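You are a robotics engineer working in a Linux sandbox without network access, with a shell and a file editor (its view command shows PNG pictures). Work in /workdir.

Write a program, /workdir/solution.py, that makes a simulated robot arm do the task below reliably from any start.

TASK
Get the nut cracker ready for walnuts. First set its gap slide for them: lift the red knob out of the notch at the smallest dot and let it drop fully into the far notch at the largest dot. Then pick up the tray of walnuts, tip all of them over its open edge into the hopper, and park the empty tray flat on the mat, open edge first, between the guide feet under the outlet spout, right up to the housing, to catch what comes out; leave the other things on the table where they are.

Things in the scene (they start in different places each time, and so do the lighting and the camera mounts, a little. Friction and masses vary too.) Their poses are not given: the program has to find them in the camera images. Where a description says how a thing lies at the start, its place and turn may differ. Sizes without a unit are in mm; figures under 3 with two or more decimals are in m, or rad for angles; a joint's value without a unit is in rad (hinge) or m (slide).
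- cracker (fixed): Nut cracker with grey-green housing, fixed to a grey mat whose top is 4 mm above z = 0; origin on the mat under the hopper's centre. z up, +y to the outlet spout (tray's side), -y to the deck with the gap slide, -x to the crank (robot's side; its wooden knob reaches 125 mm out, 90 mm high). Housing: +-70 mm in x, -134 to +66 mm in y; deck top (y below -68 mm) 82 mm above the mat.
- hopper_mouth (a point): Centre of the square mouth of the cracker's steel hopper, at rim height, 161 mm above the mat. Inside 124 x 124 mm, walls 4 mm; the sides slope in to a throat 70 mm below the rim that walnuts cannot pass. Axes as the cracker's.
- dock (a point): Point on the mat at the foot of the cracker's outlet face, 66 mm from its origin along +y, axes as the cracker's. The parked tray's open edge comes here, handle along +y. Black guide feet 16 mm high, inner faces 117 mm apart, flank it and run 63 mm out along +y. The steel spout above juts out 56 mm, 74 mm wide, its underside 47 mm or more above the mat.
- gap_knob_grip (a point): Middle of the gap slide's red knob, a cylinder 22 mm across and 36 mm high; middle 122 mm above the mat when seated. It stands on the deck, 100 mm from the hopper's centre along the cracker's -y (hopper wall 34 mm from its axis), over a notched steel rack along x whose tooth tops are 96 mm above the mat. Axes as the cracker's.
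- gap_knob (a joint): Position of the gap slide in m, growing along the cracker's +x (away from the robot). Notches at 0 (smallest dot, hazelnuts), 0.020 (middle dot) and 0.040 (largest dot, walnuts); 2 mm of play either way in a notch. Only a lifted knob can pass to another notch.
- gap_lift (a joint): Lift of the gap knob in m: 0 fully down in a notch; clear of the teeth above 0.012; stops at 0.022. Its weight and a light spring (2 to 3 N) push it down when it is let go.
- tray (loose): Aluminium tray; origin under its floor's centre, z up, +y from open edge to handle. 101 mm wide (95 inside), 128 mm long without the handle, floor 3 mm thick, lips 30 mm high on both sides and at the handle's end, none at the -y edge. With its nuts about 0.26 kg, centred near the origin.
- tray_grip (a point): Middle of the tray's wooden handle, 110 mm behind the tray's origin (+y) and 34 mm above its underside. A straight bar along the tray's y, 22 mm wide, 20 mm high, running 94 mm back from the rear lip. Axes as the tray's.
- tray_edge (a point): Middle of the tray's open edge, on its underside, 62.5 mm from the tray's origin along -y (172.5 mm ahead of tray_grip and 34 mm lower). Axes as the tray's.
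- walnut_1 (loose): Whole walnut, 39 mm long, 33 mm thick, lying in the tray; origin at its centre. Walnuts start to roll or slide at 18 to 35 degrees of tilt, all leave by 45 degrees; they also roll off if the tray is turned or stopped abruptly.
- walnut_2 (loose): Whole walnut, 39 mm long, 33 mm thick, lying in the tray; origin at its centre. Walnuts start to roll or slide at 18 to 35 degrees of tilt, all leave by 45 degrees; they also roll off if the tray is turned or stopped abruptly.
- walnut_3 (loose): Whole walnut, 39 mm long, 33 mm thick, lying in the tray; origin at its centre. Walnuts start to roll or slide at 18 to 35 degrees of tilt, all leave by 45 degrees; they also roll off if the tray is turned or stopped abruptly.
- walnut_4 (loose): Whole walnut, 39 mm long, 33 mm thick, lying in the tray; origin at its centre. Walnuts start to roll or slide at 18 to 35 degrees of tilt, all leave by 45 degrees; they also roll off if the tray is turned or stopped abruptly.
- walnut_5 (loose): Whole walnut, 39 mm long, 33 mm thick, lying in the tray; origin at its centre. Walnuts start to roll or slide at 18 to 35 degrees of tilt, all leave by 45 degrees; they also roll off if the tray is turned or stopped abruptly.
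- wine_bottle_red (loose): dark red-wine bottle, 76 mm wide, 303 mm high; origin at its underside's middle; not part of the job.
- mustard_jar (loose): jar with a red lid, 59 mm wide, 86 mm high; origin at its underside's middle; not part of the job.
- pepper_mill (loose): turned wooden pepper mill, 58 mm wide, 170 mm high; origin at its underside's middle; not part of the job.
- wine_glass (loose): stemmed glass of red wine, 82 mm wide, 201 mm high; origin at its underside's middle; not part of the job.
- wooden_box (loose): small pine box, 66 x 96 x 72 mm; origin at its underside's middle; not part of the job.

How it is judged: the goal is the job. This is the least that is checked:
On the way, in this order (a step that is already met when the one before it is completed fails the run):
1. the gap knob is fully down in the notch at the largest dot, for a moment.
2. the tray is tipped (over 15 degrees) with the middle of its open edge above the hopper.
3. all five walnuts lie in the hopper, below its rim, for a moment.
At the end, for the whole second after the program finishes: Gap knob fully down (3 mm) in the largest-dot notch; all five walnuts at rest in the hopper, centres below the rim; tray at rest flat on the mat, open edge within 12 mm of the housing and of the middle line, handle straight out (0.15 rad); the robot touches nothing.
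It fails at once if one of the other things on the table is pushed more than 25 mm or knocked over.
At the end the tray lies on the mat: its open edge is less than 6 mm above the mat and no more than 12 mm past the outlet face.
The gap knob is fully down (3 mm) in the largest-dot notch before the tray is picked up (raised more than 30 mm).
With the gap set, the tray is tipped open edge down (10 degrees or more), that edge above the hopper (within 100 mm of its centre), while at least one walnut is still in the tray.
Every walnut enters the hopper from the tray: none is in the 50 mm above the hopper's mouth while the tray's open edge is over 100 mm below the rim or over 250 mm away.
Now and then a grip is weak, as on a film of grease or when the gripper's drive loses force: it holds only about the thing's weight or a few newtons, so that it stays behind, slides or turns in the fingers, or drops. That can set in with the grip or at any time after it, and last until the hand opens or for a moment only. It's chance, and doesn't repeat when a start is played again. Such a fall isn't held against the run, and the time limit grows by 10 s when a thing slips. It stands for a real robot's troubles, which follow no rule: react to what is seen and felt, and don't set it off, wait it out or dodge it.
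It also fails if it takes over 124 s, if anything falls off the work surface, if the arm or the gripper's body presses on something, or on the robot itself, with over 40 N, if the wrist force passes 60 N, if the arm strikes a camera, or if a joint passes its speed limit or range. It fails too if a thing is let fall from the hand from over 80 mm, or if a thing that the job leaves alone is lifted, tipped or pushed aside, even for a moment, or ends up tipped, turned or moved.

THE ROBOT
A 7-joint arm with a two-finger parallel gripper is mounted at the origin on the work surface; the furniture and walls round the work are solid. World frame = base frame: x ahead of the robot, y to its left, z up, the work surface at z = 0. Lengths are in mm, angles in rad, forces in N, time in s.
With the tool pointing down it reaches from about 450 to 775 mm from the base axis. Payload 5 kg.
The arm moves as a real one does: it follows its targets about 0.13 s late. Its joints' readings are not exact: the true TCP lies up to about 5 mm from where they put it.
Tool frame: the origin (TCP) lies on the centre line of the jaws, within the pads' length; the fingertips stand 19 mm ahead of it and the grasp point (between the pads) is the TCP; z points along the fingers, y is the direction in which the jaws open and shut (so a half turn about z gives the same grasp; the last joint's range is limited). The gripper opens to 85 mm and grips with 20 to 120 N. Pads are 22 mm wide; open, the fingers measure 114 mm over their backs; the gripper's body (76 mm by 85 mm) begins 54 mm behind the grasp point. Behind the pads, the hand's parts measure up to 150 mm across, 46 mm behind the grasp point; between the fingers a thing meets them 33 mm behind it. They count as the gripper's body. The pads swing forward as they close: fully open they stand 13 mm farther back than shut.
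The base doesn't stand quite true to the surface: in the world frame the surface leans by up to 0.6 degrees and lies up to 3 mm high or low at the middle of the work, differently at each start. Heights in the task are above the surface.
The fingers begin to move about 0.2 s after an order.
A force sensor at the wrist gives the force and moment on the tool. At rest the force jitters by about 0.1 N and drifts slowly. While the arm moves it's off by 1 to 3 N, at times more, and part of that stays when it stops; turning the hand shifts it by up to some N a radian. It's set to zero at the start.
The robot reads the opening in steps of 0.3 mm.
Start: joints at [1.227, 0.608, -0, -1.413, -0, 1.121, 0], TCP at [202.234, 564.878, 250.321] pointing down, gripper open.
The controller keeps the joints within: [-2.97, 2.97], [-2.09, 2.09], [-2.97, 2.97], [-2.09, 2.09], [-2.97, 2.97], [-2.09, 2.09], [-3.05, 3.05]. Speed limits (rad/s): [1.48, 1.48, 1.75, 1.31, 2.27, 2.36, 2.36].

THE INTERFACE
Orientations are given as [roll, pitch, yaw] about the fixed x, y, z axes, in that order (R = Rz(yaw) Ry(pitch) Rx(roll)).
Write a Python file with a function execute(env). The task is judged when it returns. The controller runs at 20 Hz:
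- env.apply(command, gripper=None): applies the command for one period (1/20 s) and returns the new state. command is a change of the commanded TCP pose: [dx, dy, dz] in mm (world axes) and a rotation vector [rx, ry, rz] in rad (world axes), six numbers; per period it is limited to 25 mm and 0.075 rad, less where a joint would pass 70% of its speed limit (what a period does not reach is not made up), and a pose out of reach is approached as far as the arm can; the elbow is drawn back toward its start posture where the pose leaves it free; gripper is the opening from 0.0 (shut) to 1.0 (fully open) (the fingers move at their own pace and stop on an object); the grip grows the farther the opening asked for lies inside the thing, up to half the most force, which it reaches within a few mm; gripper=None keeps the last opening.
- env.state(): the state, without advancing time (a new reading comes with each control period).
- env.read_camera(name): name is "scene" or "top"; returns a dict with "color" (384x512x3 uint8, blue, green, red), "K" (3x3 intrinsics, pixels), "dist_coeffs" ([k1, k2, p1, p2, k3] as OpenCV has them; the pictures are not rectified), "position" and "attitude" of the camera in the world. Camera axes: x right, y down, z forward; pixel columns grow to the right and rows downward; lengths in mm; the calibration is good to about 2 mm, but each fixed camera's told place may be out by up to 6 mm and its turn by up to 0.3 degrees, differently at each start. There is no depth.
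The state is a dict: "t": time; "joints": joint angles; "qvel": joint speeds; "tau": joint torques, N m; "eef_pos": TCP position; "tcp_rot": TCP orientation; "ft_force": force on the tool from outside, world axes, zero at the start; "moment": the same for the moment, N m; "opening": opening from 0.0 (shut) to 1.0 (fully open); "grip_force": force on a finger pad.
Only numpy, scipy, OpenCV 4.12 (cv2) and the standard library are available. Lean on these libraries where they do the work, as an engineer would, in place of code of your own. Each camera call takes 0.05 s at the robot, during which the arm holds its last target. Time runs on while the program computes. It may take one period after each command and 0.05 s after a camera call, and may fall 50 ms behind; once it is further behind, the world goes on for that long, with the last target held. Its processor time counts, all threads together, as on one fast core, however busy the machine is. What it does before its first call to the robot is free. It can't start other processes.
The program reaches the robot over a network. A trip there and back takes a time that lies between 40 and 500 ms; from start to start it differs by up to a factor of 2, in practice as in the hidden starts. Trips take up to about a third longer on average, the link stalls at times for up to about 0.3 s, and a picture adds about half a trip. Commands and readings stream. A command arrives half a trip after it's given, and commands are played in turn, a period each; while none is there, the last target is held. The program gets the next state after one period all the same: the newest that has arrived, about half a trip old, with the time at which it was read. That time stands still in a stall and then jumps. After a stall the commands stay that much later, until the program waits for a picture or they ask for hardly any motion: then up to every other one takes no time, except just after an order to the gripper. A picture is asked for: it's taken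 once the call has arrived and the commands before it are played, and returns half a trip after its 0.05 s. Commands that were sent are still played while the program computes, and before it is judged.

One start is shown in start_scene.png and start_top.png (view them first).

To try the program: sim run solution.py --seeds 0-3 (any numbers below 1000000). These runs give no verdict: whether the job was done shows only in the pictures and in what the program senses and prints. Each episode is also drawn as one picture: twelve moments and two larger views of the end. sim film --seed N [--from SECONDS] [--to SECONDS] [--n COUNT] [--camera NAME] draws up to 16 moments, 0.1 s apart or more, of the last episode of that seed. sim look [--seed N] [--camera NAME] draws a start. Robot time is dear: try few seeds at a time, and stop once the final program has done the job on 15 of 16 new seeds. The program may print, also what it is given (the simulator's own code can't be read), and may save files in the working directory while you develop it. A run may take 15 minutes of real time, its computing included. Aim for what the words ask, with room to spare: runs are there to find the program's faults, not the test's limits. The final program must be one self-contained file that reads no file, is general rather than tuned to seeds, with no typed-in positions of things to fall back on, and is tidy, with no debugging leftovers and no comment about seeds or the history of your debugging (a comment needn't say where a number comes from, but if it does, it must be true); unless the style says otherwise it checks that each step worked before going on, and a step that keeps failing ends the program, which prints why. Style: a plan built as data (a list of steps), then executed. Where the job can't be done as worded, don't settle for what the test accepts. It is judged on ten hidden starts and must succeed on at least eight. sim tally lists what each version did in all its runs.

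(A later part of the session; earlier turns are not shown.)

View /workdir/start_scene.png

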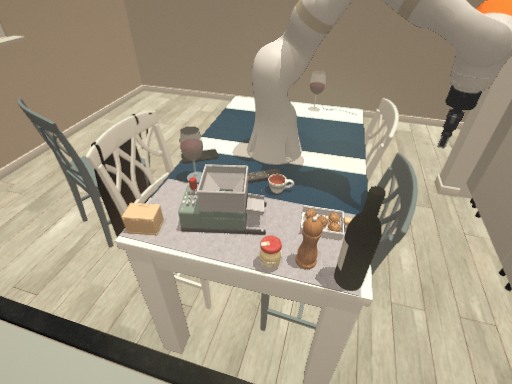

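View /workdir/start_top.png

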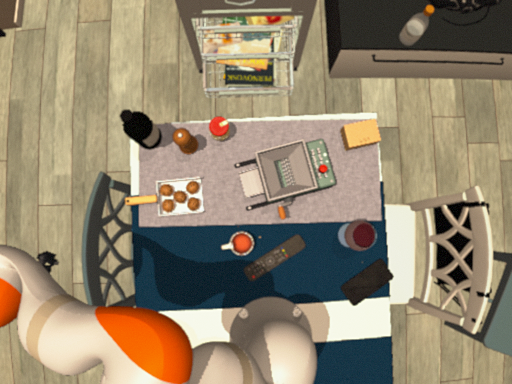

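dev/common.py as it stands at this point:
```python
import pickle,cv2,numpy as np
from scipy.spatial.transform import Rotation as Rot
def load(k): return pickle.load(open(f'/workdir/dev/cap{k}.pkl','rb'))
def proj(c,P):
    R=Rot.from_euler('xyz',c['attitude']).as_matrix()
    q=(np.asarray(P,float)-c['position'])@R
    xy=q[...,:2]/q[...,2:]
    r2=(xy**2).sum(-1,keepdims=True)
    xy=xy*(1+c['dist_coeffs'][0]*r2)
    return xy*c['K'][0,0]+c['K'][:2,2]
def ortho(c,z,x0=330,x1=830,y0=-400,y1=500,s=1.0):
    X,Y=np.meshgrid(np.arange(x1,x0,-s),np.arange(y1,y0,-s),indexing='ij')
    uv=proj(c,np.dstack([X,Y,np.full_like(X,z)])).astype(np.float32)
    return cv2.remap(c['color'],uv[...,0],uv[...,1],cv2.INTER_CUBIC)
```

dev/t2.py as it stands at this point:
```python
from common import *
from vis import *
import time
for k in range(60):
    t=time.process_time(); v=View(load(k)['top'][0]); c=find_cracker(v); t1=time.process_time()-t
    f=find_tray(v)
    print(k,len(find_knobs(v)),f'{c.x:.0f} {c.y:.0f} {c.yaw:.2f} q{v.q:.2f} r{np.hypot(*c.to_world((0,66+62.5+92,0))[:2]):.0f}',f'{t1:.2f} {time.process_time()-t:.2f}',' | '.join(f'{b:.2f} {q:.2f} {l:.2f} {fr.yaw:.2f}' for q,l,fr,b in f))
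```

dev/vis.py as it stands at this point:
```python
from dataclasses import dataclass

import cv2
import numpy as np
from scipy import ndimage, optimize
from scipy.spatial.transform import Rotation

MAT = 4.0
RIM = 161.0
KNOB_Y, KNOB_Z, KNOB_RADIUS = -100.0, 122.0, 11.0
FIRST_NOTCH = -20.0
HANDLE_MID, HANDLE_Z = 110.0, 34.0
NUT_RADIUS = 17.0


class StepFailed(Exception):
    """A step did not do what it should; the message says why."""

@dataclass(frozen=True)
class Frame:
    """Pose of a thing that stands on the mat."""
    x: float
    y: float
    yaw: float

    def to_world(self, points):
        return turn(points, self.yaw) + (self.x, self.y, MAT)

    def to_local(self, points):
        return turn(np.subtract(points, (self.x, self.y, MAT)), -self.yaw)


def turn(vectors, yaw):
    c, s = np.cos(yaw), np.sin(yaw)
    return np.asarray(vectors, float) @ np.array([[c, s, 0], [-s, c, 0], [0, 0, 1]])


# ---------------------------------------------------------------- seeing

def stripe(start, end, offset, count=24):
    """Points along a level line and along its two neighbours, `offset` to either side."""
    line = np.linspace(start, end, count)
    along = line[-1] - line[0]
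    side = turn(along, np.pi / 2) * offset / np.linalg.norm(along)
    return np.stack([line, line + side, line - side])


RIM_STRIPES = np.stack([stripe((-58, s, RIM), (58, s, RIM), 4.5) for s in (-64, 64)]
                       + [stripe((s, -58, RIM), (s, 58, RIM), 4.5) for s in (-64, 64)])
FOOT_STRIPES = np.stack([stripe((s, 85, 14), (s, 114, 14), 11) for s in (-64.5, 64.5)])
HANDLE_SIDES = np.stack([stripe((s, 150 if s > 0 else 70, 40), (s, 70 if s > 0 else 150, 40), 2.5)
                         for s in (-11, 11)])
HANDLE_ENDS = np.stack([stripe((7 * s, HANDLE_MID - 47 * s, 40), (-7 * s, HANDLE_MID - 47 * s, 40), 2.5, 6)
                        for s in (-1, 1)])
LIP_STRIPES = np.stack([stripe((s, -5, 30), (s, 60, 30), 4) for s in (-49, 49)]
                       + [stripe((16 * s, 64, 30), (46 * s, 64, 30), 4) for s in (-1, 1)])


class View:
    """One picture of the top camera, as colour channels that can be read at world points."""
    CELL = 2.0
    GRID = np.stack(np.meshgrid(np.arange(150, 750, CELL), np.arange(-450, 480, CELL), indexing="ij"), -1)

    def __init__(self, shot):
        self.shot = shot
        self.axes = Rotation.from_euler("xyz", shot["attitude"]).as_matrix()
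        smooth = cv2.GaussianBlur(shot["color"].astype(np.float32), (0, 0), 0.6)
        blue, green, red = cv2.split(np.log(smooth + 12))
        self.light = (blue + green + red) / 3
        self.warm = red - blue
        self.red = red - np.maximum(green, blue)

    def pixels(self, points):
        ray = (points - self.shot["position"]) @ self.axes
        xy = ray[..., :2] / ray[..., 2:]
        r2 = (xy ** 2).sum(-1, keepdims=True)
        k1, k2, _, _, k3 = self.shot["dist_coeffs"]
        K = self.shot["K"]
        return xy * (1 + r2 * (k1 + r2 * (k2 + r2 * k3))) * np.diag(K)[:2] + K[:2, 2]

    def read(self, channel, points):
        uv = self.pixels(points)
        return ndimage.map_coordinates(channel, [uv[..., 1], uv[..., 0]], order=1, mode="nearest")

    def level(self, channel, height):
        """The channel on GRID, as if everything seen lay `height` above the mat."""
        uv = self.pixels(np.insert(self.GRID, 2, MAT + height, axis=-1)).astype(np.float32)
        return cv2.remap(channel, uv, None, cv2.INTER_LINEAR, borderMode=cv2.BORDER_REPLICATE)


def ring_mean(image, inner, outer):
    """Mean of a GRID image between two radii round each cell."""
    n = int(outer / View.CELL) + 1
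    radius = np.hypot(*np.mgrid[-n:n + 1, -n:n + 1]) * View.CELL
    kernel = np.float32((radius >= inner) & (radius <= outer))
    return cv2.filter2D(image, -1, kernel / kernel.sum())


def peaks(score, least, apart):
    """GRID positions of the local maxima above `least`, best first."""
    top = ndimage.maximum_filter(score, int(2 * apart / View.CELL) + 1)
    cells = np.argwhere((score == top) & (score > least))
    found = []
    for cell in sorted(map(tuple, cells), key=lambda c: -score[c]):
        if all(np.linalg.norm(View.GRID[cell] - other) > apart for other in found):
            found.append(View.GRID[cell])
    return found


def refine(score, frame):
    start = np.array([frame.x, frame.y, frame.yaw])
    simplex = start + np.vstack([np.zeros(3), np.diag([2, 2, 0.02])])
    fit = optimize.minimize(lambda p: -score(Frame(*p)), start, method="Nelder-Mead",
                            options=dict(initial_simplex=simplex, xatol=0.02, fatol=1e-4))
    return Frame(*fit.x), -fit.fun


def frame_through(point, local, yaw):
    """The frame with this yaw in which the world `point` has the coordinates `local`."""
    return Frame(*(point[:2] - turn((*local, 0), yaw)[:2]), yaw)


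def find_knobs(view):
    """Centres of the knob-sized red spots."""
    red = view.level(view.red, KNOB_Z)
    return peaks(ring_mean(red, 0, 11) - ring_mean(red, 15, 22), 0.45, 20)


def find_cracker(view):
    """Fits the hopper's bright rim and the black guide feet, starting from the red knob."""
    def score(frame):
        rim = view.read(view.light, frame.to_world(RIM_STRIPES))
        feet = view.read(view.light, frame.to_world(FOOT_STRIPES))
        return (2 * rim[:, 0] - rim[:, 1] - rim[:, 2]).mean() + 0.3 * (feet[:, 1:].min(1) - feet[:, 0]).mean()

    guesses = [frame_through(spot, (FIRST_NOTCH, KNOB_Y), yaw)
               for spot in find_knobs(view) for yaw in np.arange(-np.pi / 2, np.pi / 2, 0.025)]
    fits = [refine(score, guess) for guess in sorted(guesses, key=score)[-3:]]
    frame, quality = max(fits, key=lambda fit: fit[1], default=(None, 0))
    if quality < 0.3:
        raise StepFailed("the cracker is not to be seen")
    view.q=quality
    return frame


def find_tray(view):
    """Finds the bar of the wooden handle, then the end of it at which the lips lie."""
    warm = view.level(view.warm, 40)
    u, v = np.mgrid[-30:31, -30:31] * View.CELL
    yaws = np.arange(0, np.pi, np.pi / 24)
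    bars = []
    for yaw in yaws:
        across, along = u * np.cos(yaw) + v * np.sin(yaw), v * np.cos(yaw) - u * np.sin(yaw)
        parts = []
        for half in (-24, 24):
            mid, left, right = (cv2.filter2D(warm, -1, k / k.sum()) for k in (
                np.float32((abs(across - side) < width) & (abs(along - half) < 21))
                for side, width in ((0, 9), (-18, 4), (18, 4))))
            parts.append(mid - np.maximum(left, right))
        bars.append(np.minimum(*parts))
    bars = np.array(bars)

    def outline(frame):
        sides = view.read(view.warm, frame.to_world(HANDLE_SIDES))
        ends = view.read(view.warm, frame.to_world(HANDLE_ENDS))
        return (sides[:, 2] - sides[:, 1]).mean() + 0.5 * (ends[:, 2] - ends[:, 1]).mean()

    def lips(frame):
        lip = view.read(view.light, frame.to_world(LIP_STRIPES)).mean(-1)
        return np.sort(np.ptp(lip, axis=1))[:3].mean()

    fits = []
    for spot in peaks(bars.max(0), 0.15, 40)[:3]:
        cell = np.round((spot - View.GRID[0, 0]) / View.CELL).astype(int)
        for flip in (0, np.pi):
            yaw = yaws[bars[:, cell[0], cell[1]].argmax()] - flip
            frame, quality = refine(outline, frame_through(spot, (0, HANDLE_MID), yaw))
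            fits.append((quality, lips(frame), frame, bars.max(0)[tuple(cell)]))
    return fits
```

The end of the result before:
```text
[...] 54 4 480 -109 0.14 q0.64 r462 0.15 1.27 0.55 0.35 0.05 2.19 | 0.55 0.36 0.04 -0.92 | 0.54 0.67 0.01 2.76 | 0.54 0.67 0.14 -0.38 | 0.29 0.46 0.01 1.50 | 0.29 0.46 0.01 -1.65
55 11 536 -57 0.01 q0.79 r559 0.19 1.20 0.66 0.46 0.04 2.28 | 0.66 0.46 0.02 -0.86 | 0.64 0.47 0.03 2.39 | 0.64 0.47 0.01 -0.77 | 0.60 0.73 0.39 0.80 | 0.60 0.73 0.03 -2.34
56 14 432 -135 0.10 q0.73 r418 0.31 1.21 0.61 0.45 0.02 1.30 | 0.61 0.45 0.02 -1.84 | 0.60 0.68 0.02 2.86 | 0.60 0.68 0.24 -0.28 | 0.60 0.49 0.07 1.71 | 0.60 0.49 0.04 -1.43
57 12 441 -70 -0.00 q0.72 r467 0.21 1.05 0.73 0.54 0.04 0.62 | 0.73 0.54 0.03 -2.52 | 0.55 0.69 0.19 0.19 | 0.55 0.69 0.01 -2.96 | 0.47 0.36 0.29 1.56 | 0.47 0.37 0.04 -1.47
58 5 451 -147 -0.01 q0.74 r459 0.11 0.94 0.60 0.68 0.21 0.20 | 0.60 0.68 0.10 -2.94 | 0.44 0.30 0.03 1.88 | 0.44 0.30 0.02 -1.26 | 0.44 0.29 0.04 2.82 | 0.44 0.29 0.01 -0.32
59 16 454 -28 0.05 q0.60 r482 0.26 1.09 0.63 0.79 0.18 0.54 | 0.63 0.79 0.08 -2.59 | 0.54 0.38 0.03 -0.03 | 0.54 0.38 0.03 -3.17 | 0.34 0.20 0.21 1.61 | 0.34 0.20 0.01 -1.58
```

```bash
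cd /workdir/dev; python3 - <<'E'
s=open('vis.py').read()
s=s[:s.index('def find_tray')].replace("    view.q=quality\n","")
s=s.replace('''LIP_STRIPES = np.stack([stripe((s, -5, 30), (s, 60, 30), 4) for s in (-49, 49)]
                       + [stripe((16 * s, 64, 30), (46 * s, 64, 30), 4) for s in (-1, 1)])
''','''LIP_LINES = np.array([[np.linspace((s + d, -5, 30), (s + d, 60, 30), 24) for d in range(-6, 7, 2)]
                      for s in (-49, 49)])
''')
s=s.replace('''        self.red = red - np.maximum(green, blue)
''','''        self.red = red - np.maximum(green, blue)
        self.brown = np.minimum(green - blue, red - green)
        self.dark = -np.maximum.reduce([blue, green, red]).clip(np.log(60))
''')
s=s.replace("0.45, 20)","0.45, 20)[:3]").replace("ring_mean(red, 0, 11) - ring_mean(red, 15, 22)","ring_mean(red, 0, 11) - ring_mean(red.clip(0), 15, 22)")
s+='''def find_nuts(view, height=NUT_RADIUS):
    """Centres of the brown, walnut-sized spots."""
    brown = view.level(view.brown, height).clip(0, 0.3)
    core = cv2.erode(brown, cv2.getStructuringElement(cv2.MORPH_ELLIPSE, (9, 9)))
    score = np.where(core > 0.2, ring_mean(brown, 0, 15) - ring_mean(brown, 19, 25), 0)
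    view.ns=score
    return peaks(score, 0.1, 22)


def in_tray(tray, point):
    x, y, _ = tray.to_local((*point, 0))
    return abs(x) < 45 and -66 < y < 60


def find_tray(view, nuts):
    """Finds the bar of the wooden handle, then the end of it at which the lips and walnuts lie."""
    warm = view.level(view.warm, 40)
    u, v = np.mgrid[-22:23, -22:23] * View.CELL
    yaws = np.arange(0, np.pi, np.pi / 24)
    bars = []
    for yaw in yaws:
        across, along = u * np.cos(yaw) + v * np.sin(yaw), v * np.cos(yaw) - u * np.sin(yaw)
        core, left, right = ((abs(across - side) < 3) & (abs(along) < 38) for side in (0, -18, 18))
        flanks = [cv2.filter2D(warm, -1, np.float32(side / side.sum())) for side in (left, right)]
        bars.append(cv2.erode(warm, np.uint8(core)) - np.maximum(*flanks))
    bars = np.array(bars)

    def outline(frame):
        sides = view.read(view.warm, frame.to_world(HANDLE_SIDES))
        ends = view.read(view.warm, frame.to_world(HANDLE_ENDS))
        return (sides[:, 2] - sides[:, 1]).mean() + 0.5 * (ends[:, 2] - ends[:, 1]).mean()

    def body(frame):
        lips = view.read(view.light, frame.to_world(LIP_LINES))
        sharpness = abs(np.median(np.diff(lips, axis=1), axis=-1)).sum(1)
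        return sharpness.min() + 0.1 * sum(in_tray(frame, nut) for nut in nuts)

    best = bars.max(0)
    cell = np.unravel_index(best.argmax(), best.shape)
    if best[cell] < 0.15:
        raise StepFailed("the tray's handle is not to be seen")
    yaw = yaws[bars[:, cell[0], cell[1]].argmax()]
    ways = [refine(outline, frame_through(View.GRID[cell], (0, HANDLE_MID), yaw - flip))[0] for flip in (0, np.pi)]
    view.dbg=[best[tuple(np.int32((p-View.GRID[0,0])/2))] for p in peaks(best,0,40)[:2]],[body(w)- 0.1 * sum(in_tray(w, nut) for nut in nuts) for w in ways]
    return max(ways, key=body)


# channel in which it stands out, and its (height, radius) outline
BYSTANDERS = {
    "bottle": ("dark", ((10, 38), (100, 38), (190, 38), (245, 18), (295, 15))),
    "mill": ("brown", ((10, 29), (75, 22), (145, 27))),
    "jar": ("red", ((86, 30),)),
}


def find_bystanders(view):
    """Where the tall things beside the tray stand."""
    found = {}
    for name, (channel, outline) in BYSTANDERS.items():
        scores = []
        for height, radius in outline:
            image = view.level(getattr(view, channel), height)
            if name != "bottle": image=image.clip(0,0.3 if name=='mill' else 0.8)
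            scores.append(ring_mean(image, 0, radius) - ring_mean(image, radius + 4, radius + 14))
        score = np.mean(scores, axis=0) + np.min(scores, axis=0)
        found[name] = View.GRID[np.unravel_index(score.argmax(), score.shape)]
    return found
'''
open('vis.py','w').write(s)
E
cat > t2.py <<'E'
from common import *
from vis import *
import time
ims=[]
for k in range(60):
    t=time.process_time(); sh=load(k)['top'][0]; v=View(sh); c=find_cracker(v); n=find_nuts(v); tr=find_tray(v,n); b=find_bystanders(v); t=time.process_time()-t
    g=tr.to_world((0,92,0))[:2]
    loc={a:c.to_local((*p,0))[:2].round() for a,p in b.items()}
    print(k,f'{t:.2f}',np.round(v.dbg,2).ravel(),f'{tr.yaw:.2f}',len(n),sum(in_tray(tr,p) for p in n),'grip-dist',[int(np.linalg.norm(p-g)) for p in b.values()],loc['mill'],loc['jar'])
    im=cv2.resize(sh['color'],None,fx=1.5,fy=1.5); P=lambda p:np.int32(np.round((v.pixels(np.array(p,float))+.5)*1.5-.5))
    for p in n: cv2.circle(im,tuple(P((*p,21))),2,(255,0,0),-1)
    cv2.polylines(im,[P(tr.to_world([(-50,-62,30),(-50,65,30),(0,65,40),(0,157,40),(0,65,40),(50,65,30),(50,-62,30)]))],False,(0,255,0))
    for (a,p),h,col in zip(b.items(),(303,170,86),((0,255,255),(255,0,255),(255,255,0))):
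        cv2.line(im,tuple(P((*p,4))),tuple(P((*p,h+4))),col,2)
    im=im[130:420,160:600].copy(); cv2.putText(im,str(k),(200,20),0,0.7,(0,0,255),2); ims.append(im)
for j in (0,1): cv2.imwrite(f'o{j}.png',np.vstack([np.hstack(ims[i:i+5]) for i in range(30*j,30*j+30,5)]))
E
python3 t2.py
```

View /workdir/dev/o0.png

```text
0 0.71 [0.58 0.37 0.59 0.02] 0.69 23 5 grip-dist [199, 248, 247] [-264.  212.] [-266.  215.]
1 0.64 [0.68 0.51 0.5  0.03] 0.43 12 5 grip-dist [158, 307, 308] [-167.  204.] [-170.  207.]
2 0.63 [0.5  0.38 0.02 0.45] -0.45 11 5 grip-dist [139, 281, 281] [-229.  167.] [-231.  171.]
3 0.65 [0.59 0.42 0.31 0.04] 0.22 18 5 grip-dist [192, 256, 256] [-126.  258.] [-126.  258.]
4 0.65 [0.44 0.35 0.   0.  ] 0.43 9 0 grip-dist [758, 422, 420] [-235.  175.] [-235.  173.]
5 0.64 [0.49 0.48 0.02 0.21] -0.76 10 5 grip-dist [155, 315, 315] [-212.  301.] [-212.  301.]
6 0.64 [0.48 0.33 0.3  0.04] 0.09 8 5 grip-dist [166, 293, 294] [-154.  168.] [-156.  168.]
7 0.65 [0.67 0.52 0.33 0.09] 0.31 12 5 grip-dist [203, 231, 231] [-224.  151.] [-222.  149.]
8 0.64 [0.51 0.38 0.07 0.  ] 0.63 10 0 grip-dist [719, 391, 391] [-163.  287.] [-163.  287.]
9 0.64 [0.53 0.51 0.11 0.  ] 0.48 11 0 grip-dist [729, 372, 372] [-223.  260.] [-221.  260.]
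10 0.64 [0.61 0.3  0.35 0.02] 0.93 16 5 grip-dist [209, 241, 239] [-183.  265.] [-179.  262.]
11 0.76 [0.59 0.51 0.06 0.  ] 0.47 12 0 grip-dist [720, 381, 379] [-214.  271.] [-212.  269.]
12 0.65 [0.8  0.51 0.39 0.02] 0.19 13 5 grip-dist [198, 234, 234] [-177.  232.] [-177.  232.]
13 0.65 [0.62 0.28 0.02 0.28] -0.32 15 5 grip-dist [104, 307, 307] [-175.  126.] [-175.  126.]
14 0.65 [0.65 0.57 0.38 0.01] 0.46 14 5 grip-dist [167, 316, 315] [-136.   74.] [-138.   76.]
15 0.64 [0.38 0.28 0.36 0.02] 0.29 8 5 grip-dist [150, 272, 272] [-185.   69.] [-185.   69.]
16 0.66 [0.57 0.52 0.02 0.32] -0.40 10 5 grip-dist [140, 271, 272] [-179.  133.] [-181.  133.]
17 0.64 [0.58 0.3  0.   0.44] -0.25 14 5 grip-dist [147, 240, 242] [-149.  290.] [-151.  290.]
18 0.65 [0.66 0.31 0.4  0.01] 0.19 15 5 grip-dist [220, 178, 179] [-179.  227.] [-181.  228.]
19 0.65 [0.6  0.51 0.2  0.  ] 0.01 14 5 grip-dist [173, 268, 268] [-237.  132.] [-237.  132.]
20 0.64 [0.71 0.33 0.73 0.03] 0.67 21 5 grip-dist [196, 191, 193] [-227.  270.] [-231.  272.]
21 0.65 [0.48 0.46 0.03 0.  ] 0.73 11 0 grip-dist [731, 433, 434] [-114.  330.] [-112.  329.]
22 0.64 [0.5  0.49 0.03 0.02] 1.41 10 0 grip-dist [478, 160, 160] [-162.  190.] [-162.  190.]
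23 0.64 [0.75 0.42 0.56 0.04] 0.09 11 5 grip-dist [195, 298, 294] [-210.  199.] [-206.  200.]
24 0.64 [0.56 0.43 0.04 0.  ] 0.62 10 0 grip-dist [729, 404, 402] [-202.  268.] [-202.  266.]
25 0.64 [0.45 0.27 0.32 0.03] 0.46 11 5 grip-dist [210, 163, 163] [-157.  218.] [-157.  218.]
26 0.64 [0.51 0.38 0.33 0.01] 0.20 11 5 grip-dist [161, 270, 269] [-237.  244.] [-235.  244.]
27 0.64 [0.68 0.49 0.01 0.42] -0.25 16 5 grip-dist [96, 326, 326] [-188.  263.] [-188.  263.]
28 0.65 [0.77 0.35 0.6  0.01] 0.51 12 5 grip-dist [207, 246, 246] [-184.  237.] [-184.  237.]
29 0.68 [0.59 0.54 0.02 0.36] -0.41 16 5 grip-dist [141, 272, 274] [-153.  309.] [-155.  309.]
30 0.65 [0.71 0.41 0.01 0.44] -0.10 14 5 grip-dist [162, 266, 266] [-189.  221.] [-189.  221.]
31 0.65 [0.51 0.5  0.65 0.03] 0.09 10 5 grip-dist [140, 288, 290] [-186.  160.] [-188.  160.]
32 0.63 [0.5  0.33 0.3  0.04] 0.57 10 5 grip-dist [207, 217, 217] [-221.  213.] [-221.  213.]
33 0.65 [0.51 0.49 0.03 0.  ] 0.42 9 0 grip-dist [723, 397, 397] [-170.  188.] [-170.  188.]
34 0.64 [0.37 0.22 0.34 0.01] 0.69 9 5 grip-dist [215, 212, 212] [-223.  218.] [-223.  218.]
35 0.65 [0.55 0.26 0.34 0.02] 0.55 10 5 grip-dist [245, 139, 208] [-151.  272.] [184. 272.]
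36 0.64 [0.43 0.31 0.38 0.01] 0.29 10 5 grip-dist [224, 178, 178] [-194.  283.] [-194.  283.]
37 0.64 [0.53 0.52 0.   0.34] -0.36 11 5 grip-dist [125, 300, 594] [-157.  220.] [-234. -102.]
38 0.64 [0.49 0.3  0.01 0.23] -0.23 9 5 grip-dist [100, 305, 305] [-150.  243.] [-150.  243.]
39 0.65 [0.53 0.45 0.01 0.32] -0.05 11 5 grip-dist [108, 311, 311] [-237.  177.] [-235.  173.]
40 0.64 [0.47 0.45 0.03 0.39] -0.45 10 5 grip-dist [147, 311, 311] [-278.  254.] [-278.  254.]
41 0.64 [0.67 0.37 0.56 0.04] 0.11 19 5 grip-dist [144, 253, 253] [-177.  239.] [-177.  239.]
42 0.65 [0.48 0.26 0.5  0.05] 0.54 10 5 grip-dist [192, 225, 224] [-140.  266.] [-138.  266.]
43 0.66 [0.56 0.4  0.03 0.  ] 0.65 10 0 grip-dist [733, 386, 386] [-164.  259.] [-164.  259.]
44 0.64 [0.58 0.39 0.61 0.07] -0.03 13 5 grip-dist [190, 264, 265] [-212.  192.] [-212.  190.]
45 0.67 [0.69 0.44 0.35 0.01] 0.25 13 5 grip-dist [192, 242, 241] [-183.  213.] [-184.  217.]
46 0.65 [0.57 0.26 0.38 0.02] -0.00 10 5 grip-dist [200, 267, 266] [-206.  151.] [-204.  151.]
47 0.64 [0.6  0.53 0.44 0.03] 0.38 10 5 grip-dist [184, 265, 267] [-211.  217.] [-210.  215.]
48 0.62 [0.64 0.48 0.02 0.42] -0.11 14 5 grip-dist [136, 215, 216] [-155.  273.] [-155.  271.]
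49 0.64 [0.56 0.33 0.4  0.01] 0.55 13 5 grip-dist [212, 174, 176] [-168.  249.] [-170.  249.]
50 0.65 [0.58 0.43 0.54 0.01] 0.27 21 5 grip-dist [183, 225, 227] [-200.  330.] [-201.  333.]
51 0.67 [0.53 0.51 0.03 0.02] 0.72 10 0 grip-dist [736, 409, 402] [-150.  241.] [-152.  236.]
52 0.65 [0.64 0.47 0.04 0.56] -0.11 15 5 grip-dist [125, 236, 238] [-196.  196.] [-200.  199.]
53 0.65 [0.68 0.4  0.65 0.03] 0.35 15 5 grip-dist [169, 250, 250] [-188.  282.] [-185.  277.]
54 0.65 [0.54 0.29 0.03 0.32] -0.38 8 5 grip-dist [174, 261, 260] [-216.  301.] [-214.  298.]
55 0.64 [0.58 0.48 0.59 0.03] 0.80 15 5 grip-dist [206, 202, 204] [-247.  161.] [-249.  161.]
56 0.64 [0.56 0.48 0.03 0.45] -0.28 15 5 grip-dist [130, 259, 257] [-137.  294.] [-135.  294.]
57 0.64 [0.55 0.46 0.37 0.01] 0.19 13 5 grip-dist [192, 216, 216] [-200.  229.] [-200.  229.]
58 0.65 [0.61 0.22 0.3  0.03] 0.20 13 5 grip-dist [165, 234, 235] [-195.  315.] [-194.  313.]
59 0.65 [0.65 0.54 0.41 0.15] 0.55 11 5 grip-dist [194, 225, 223] [-205.  204.] [-203.  203.]
```

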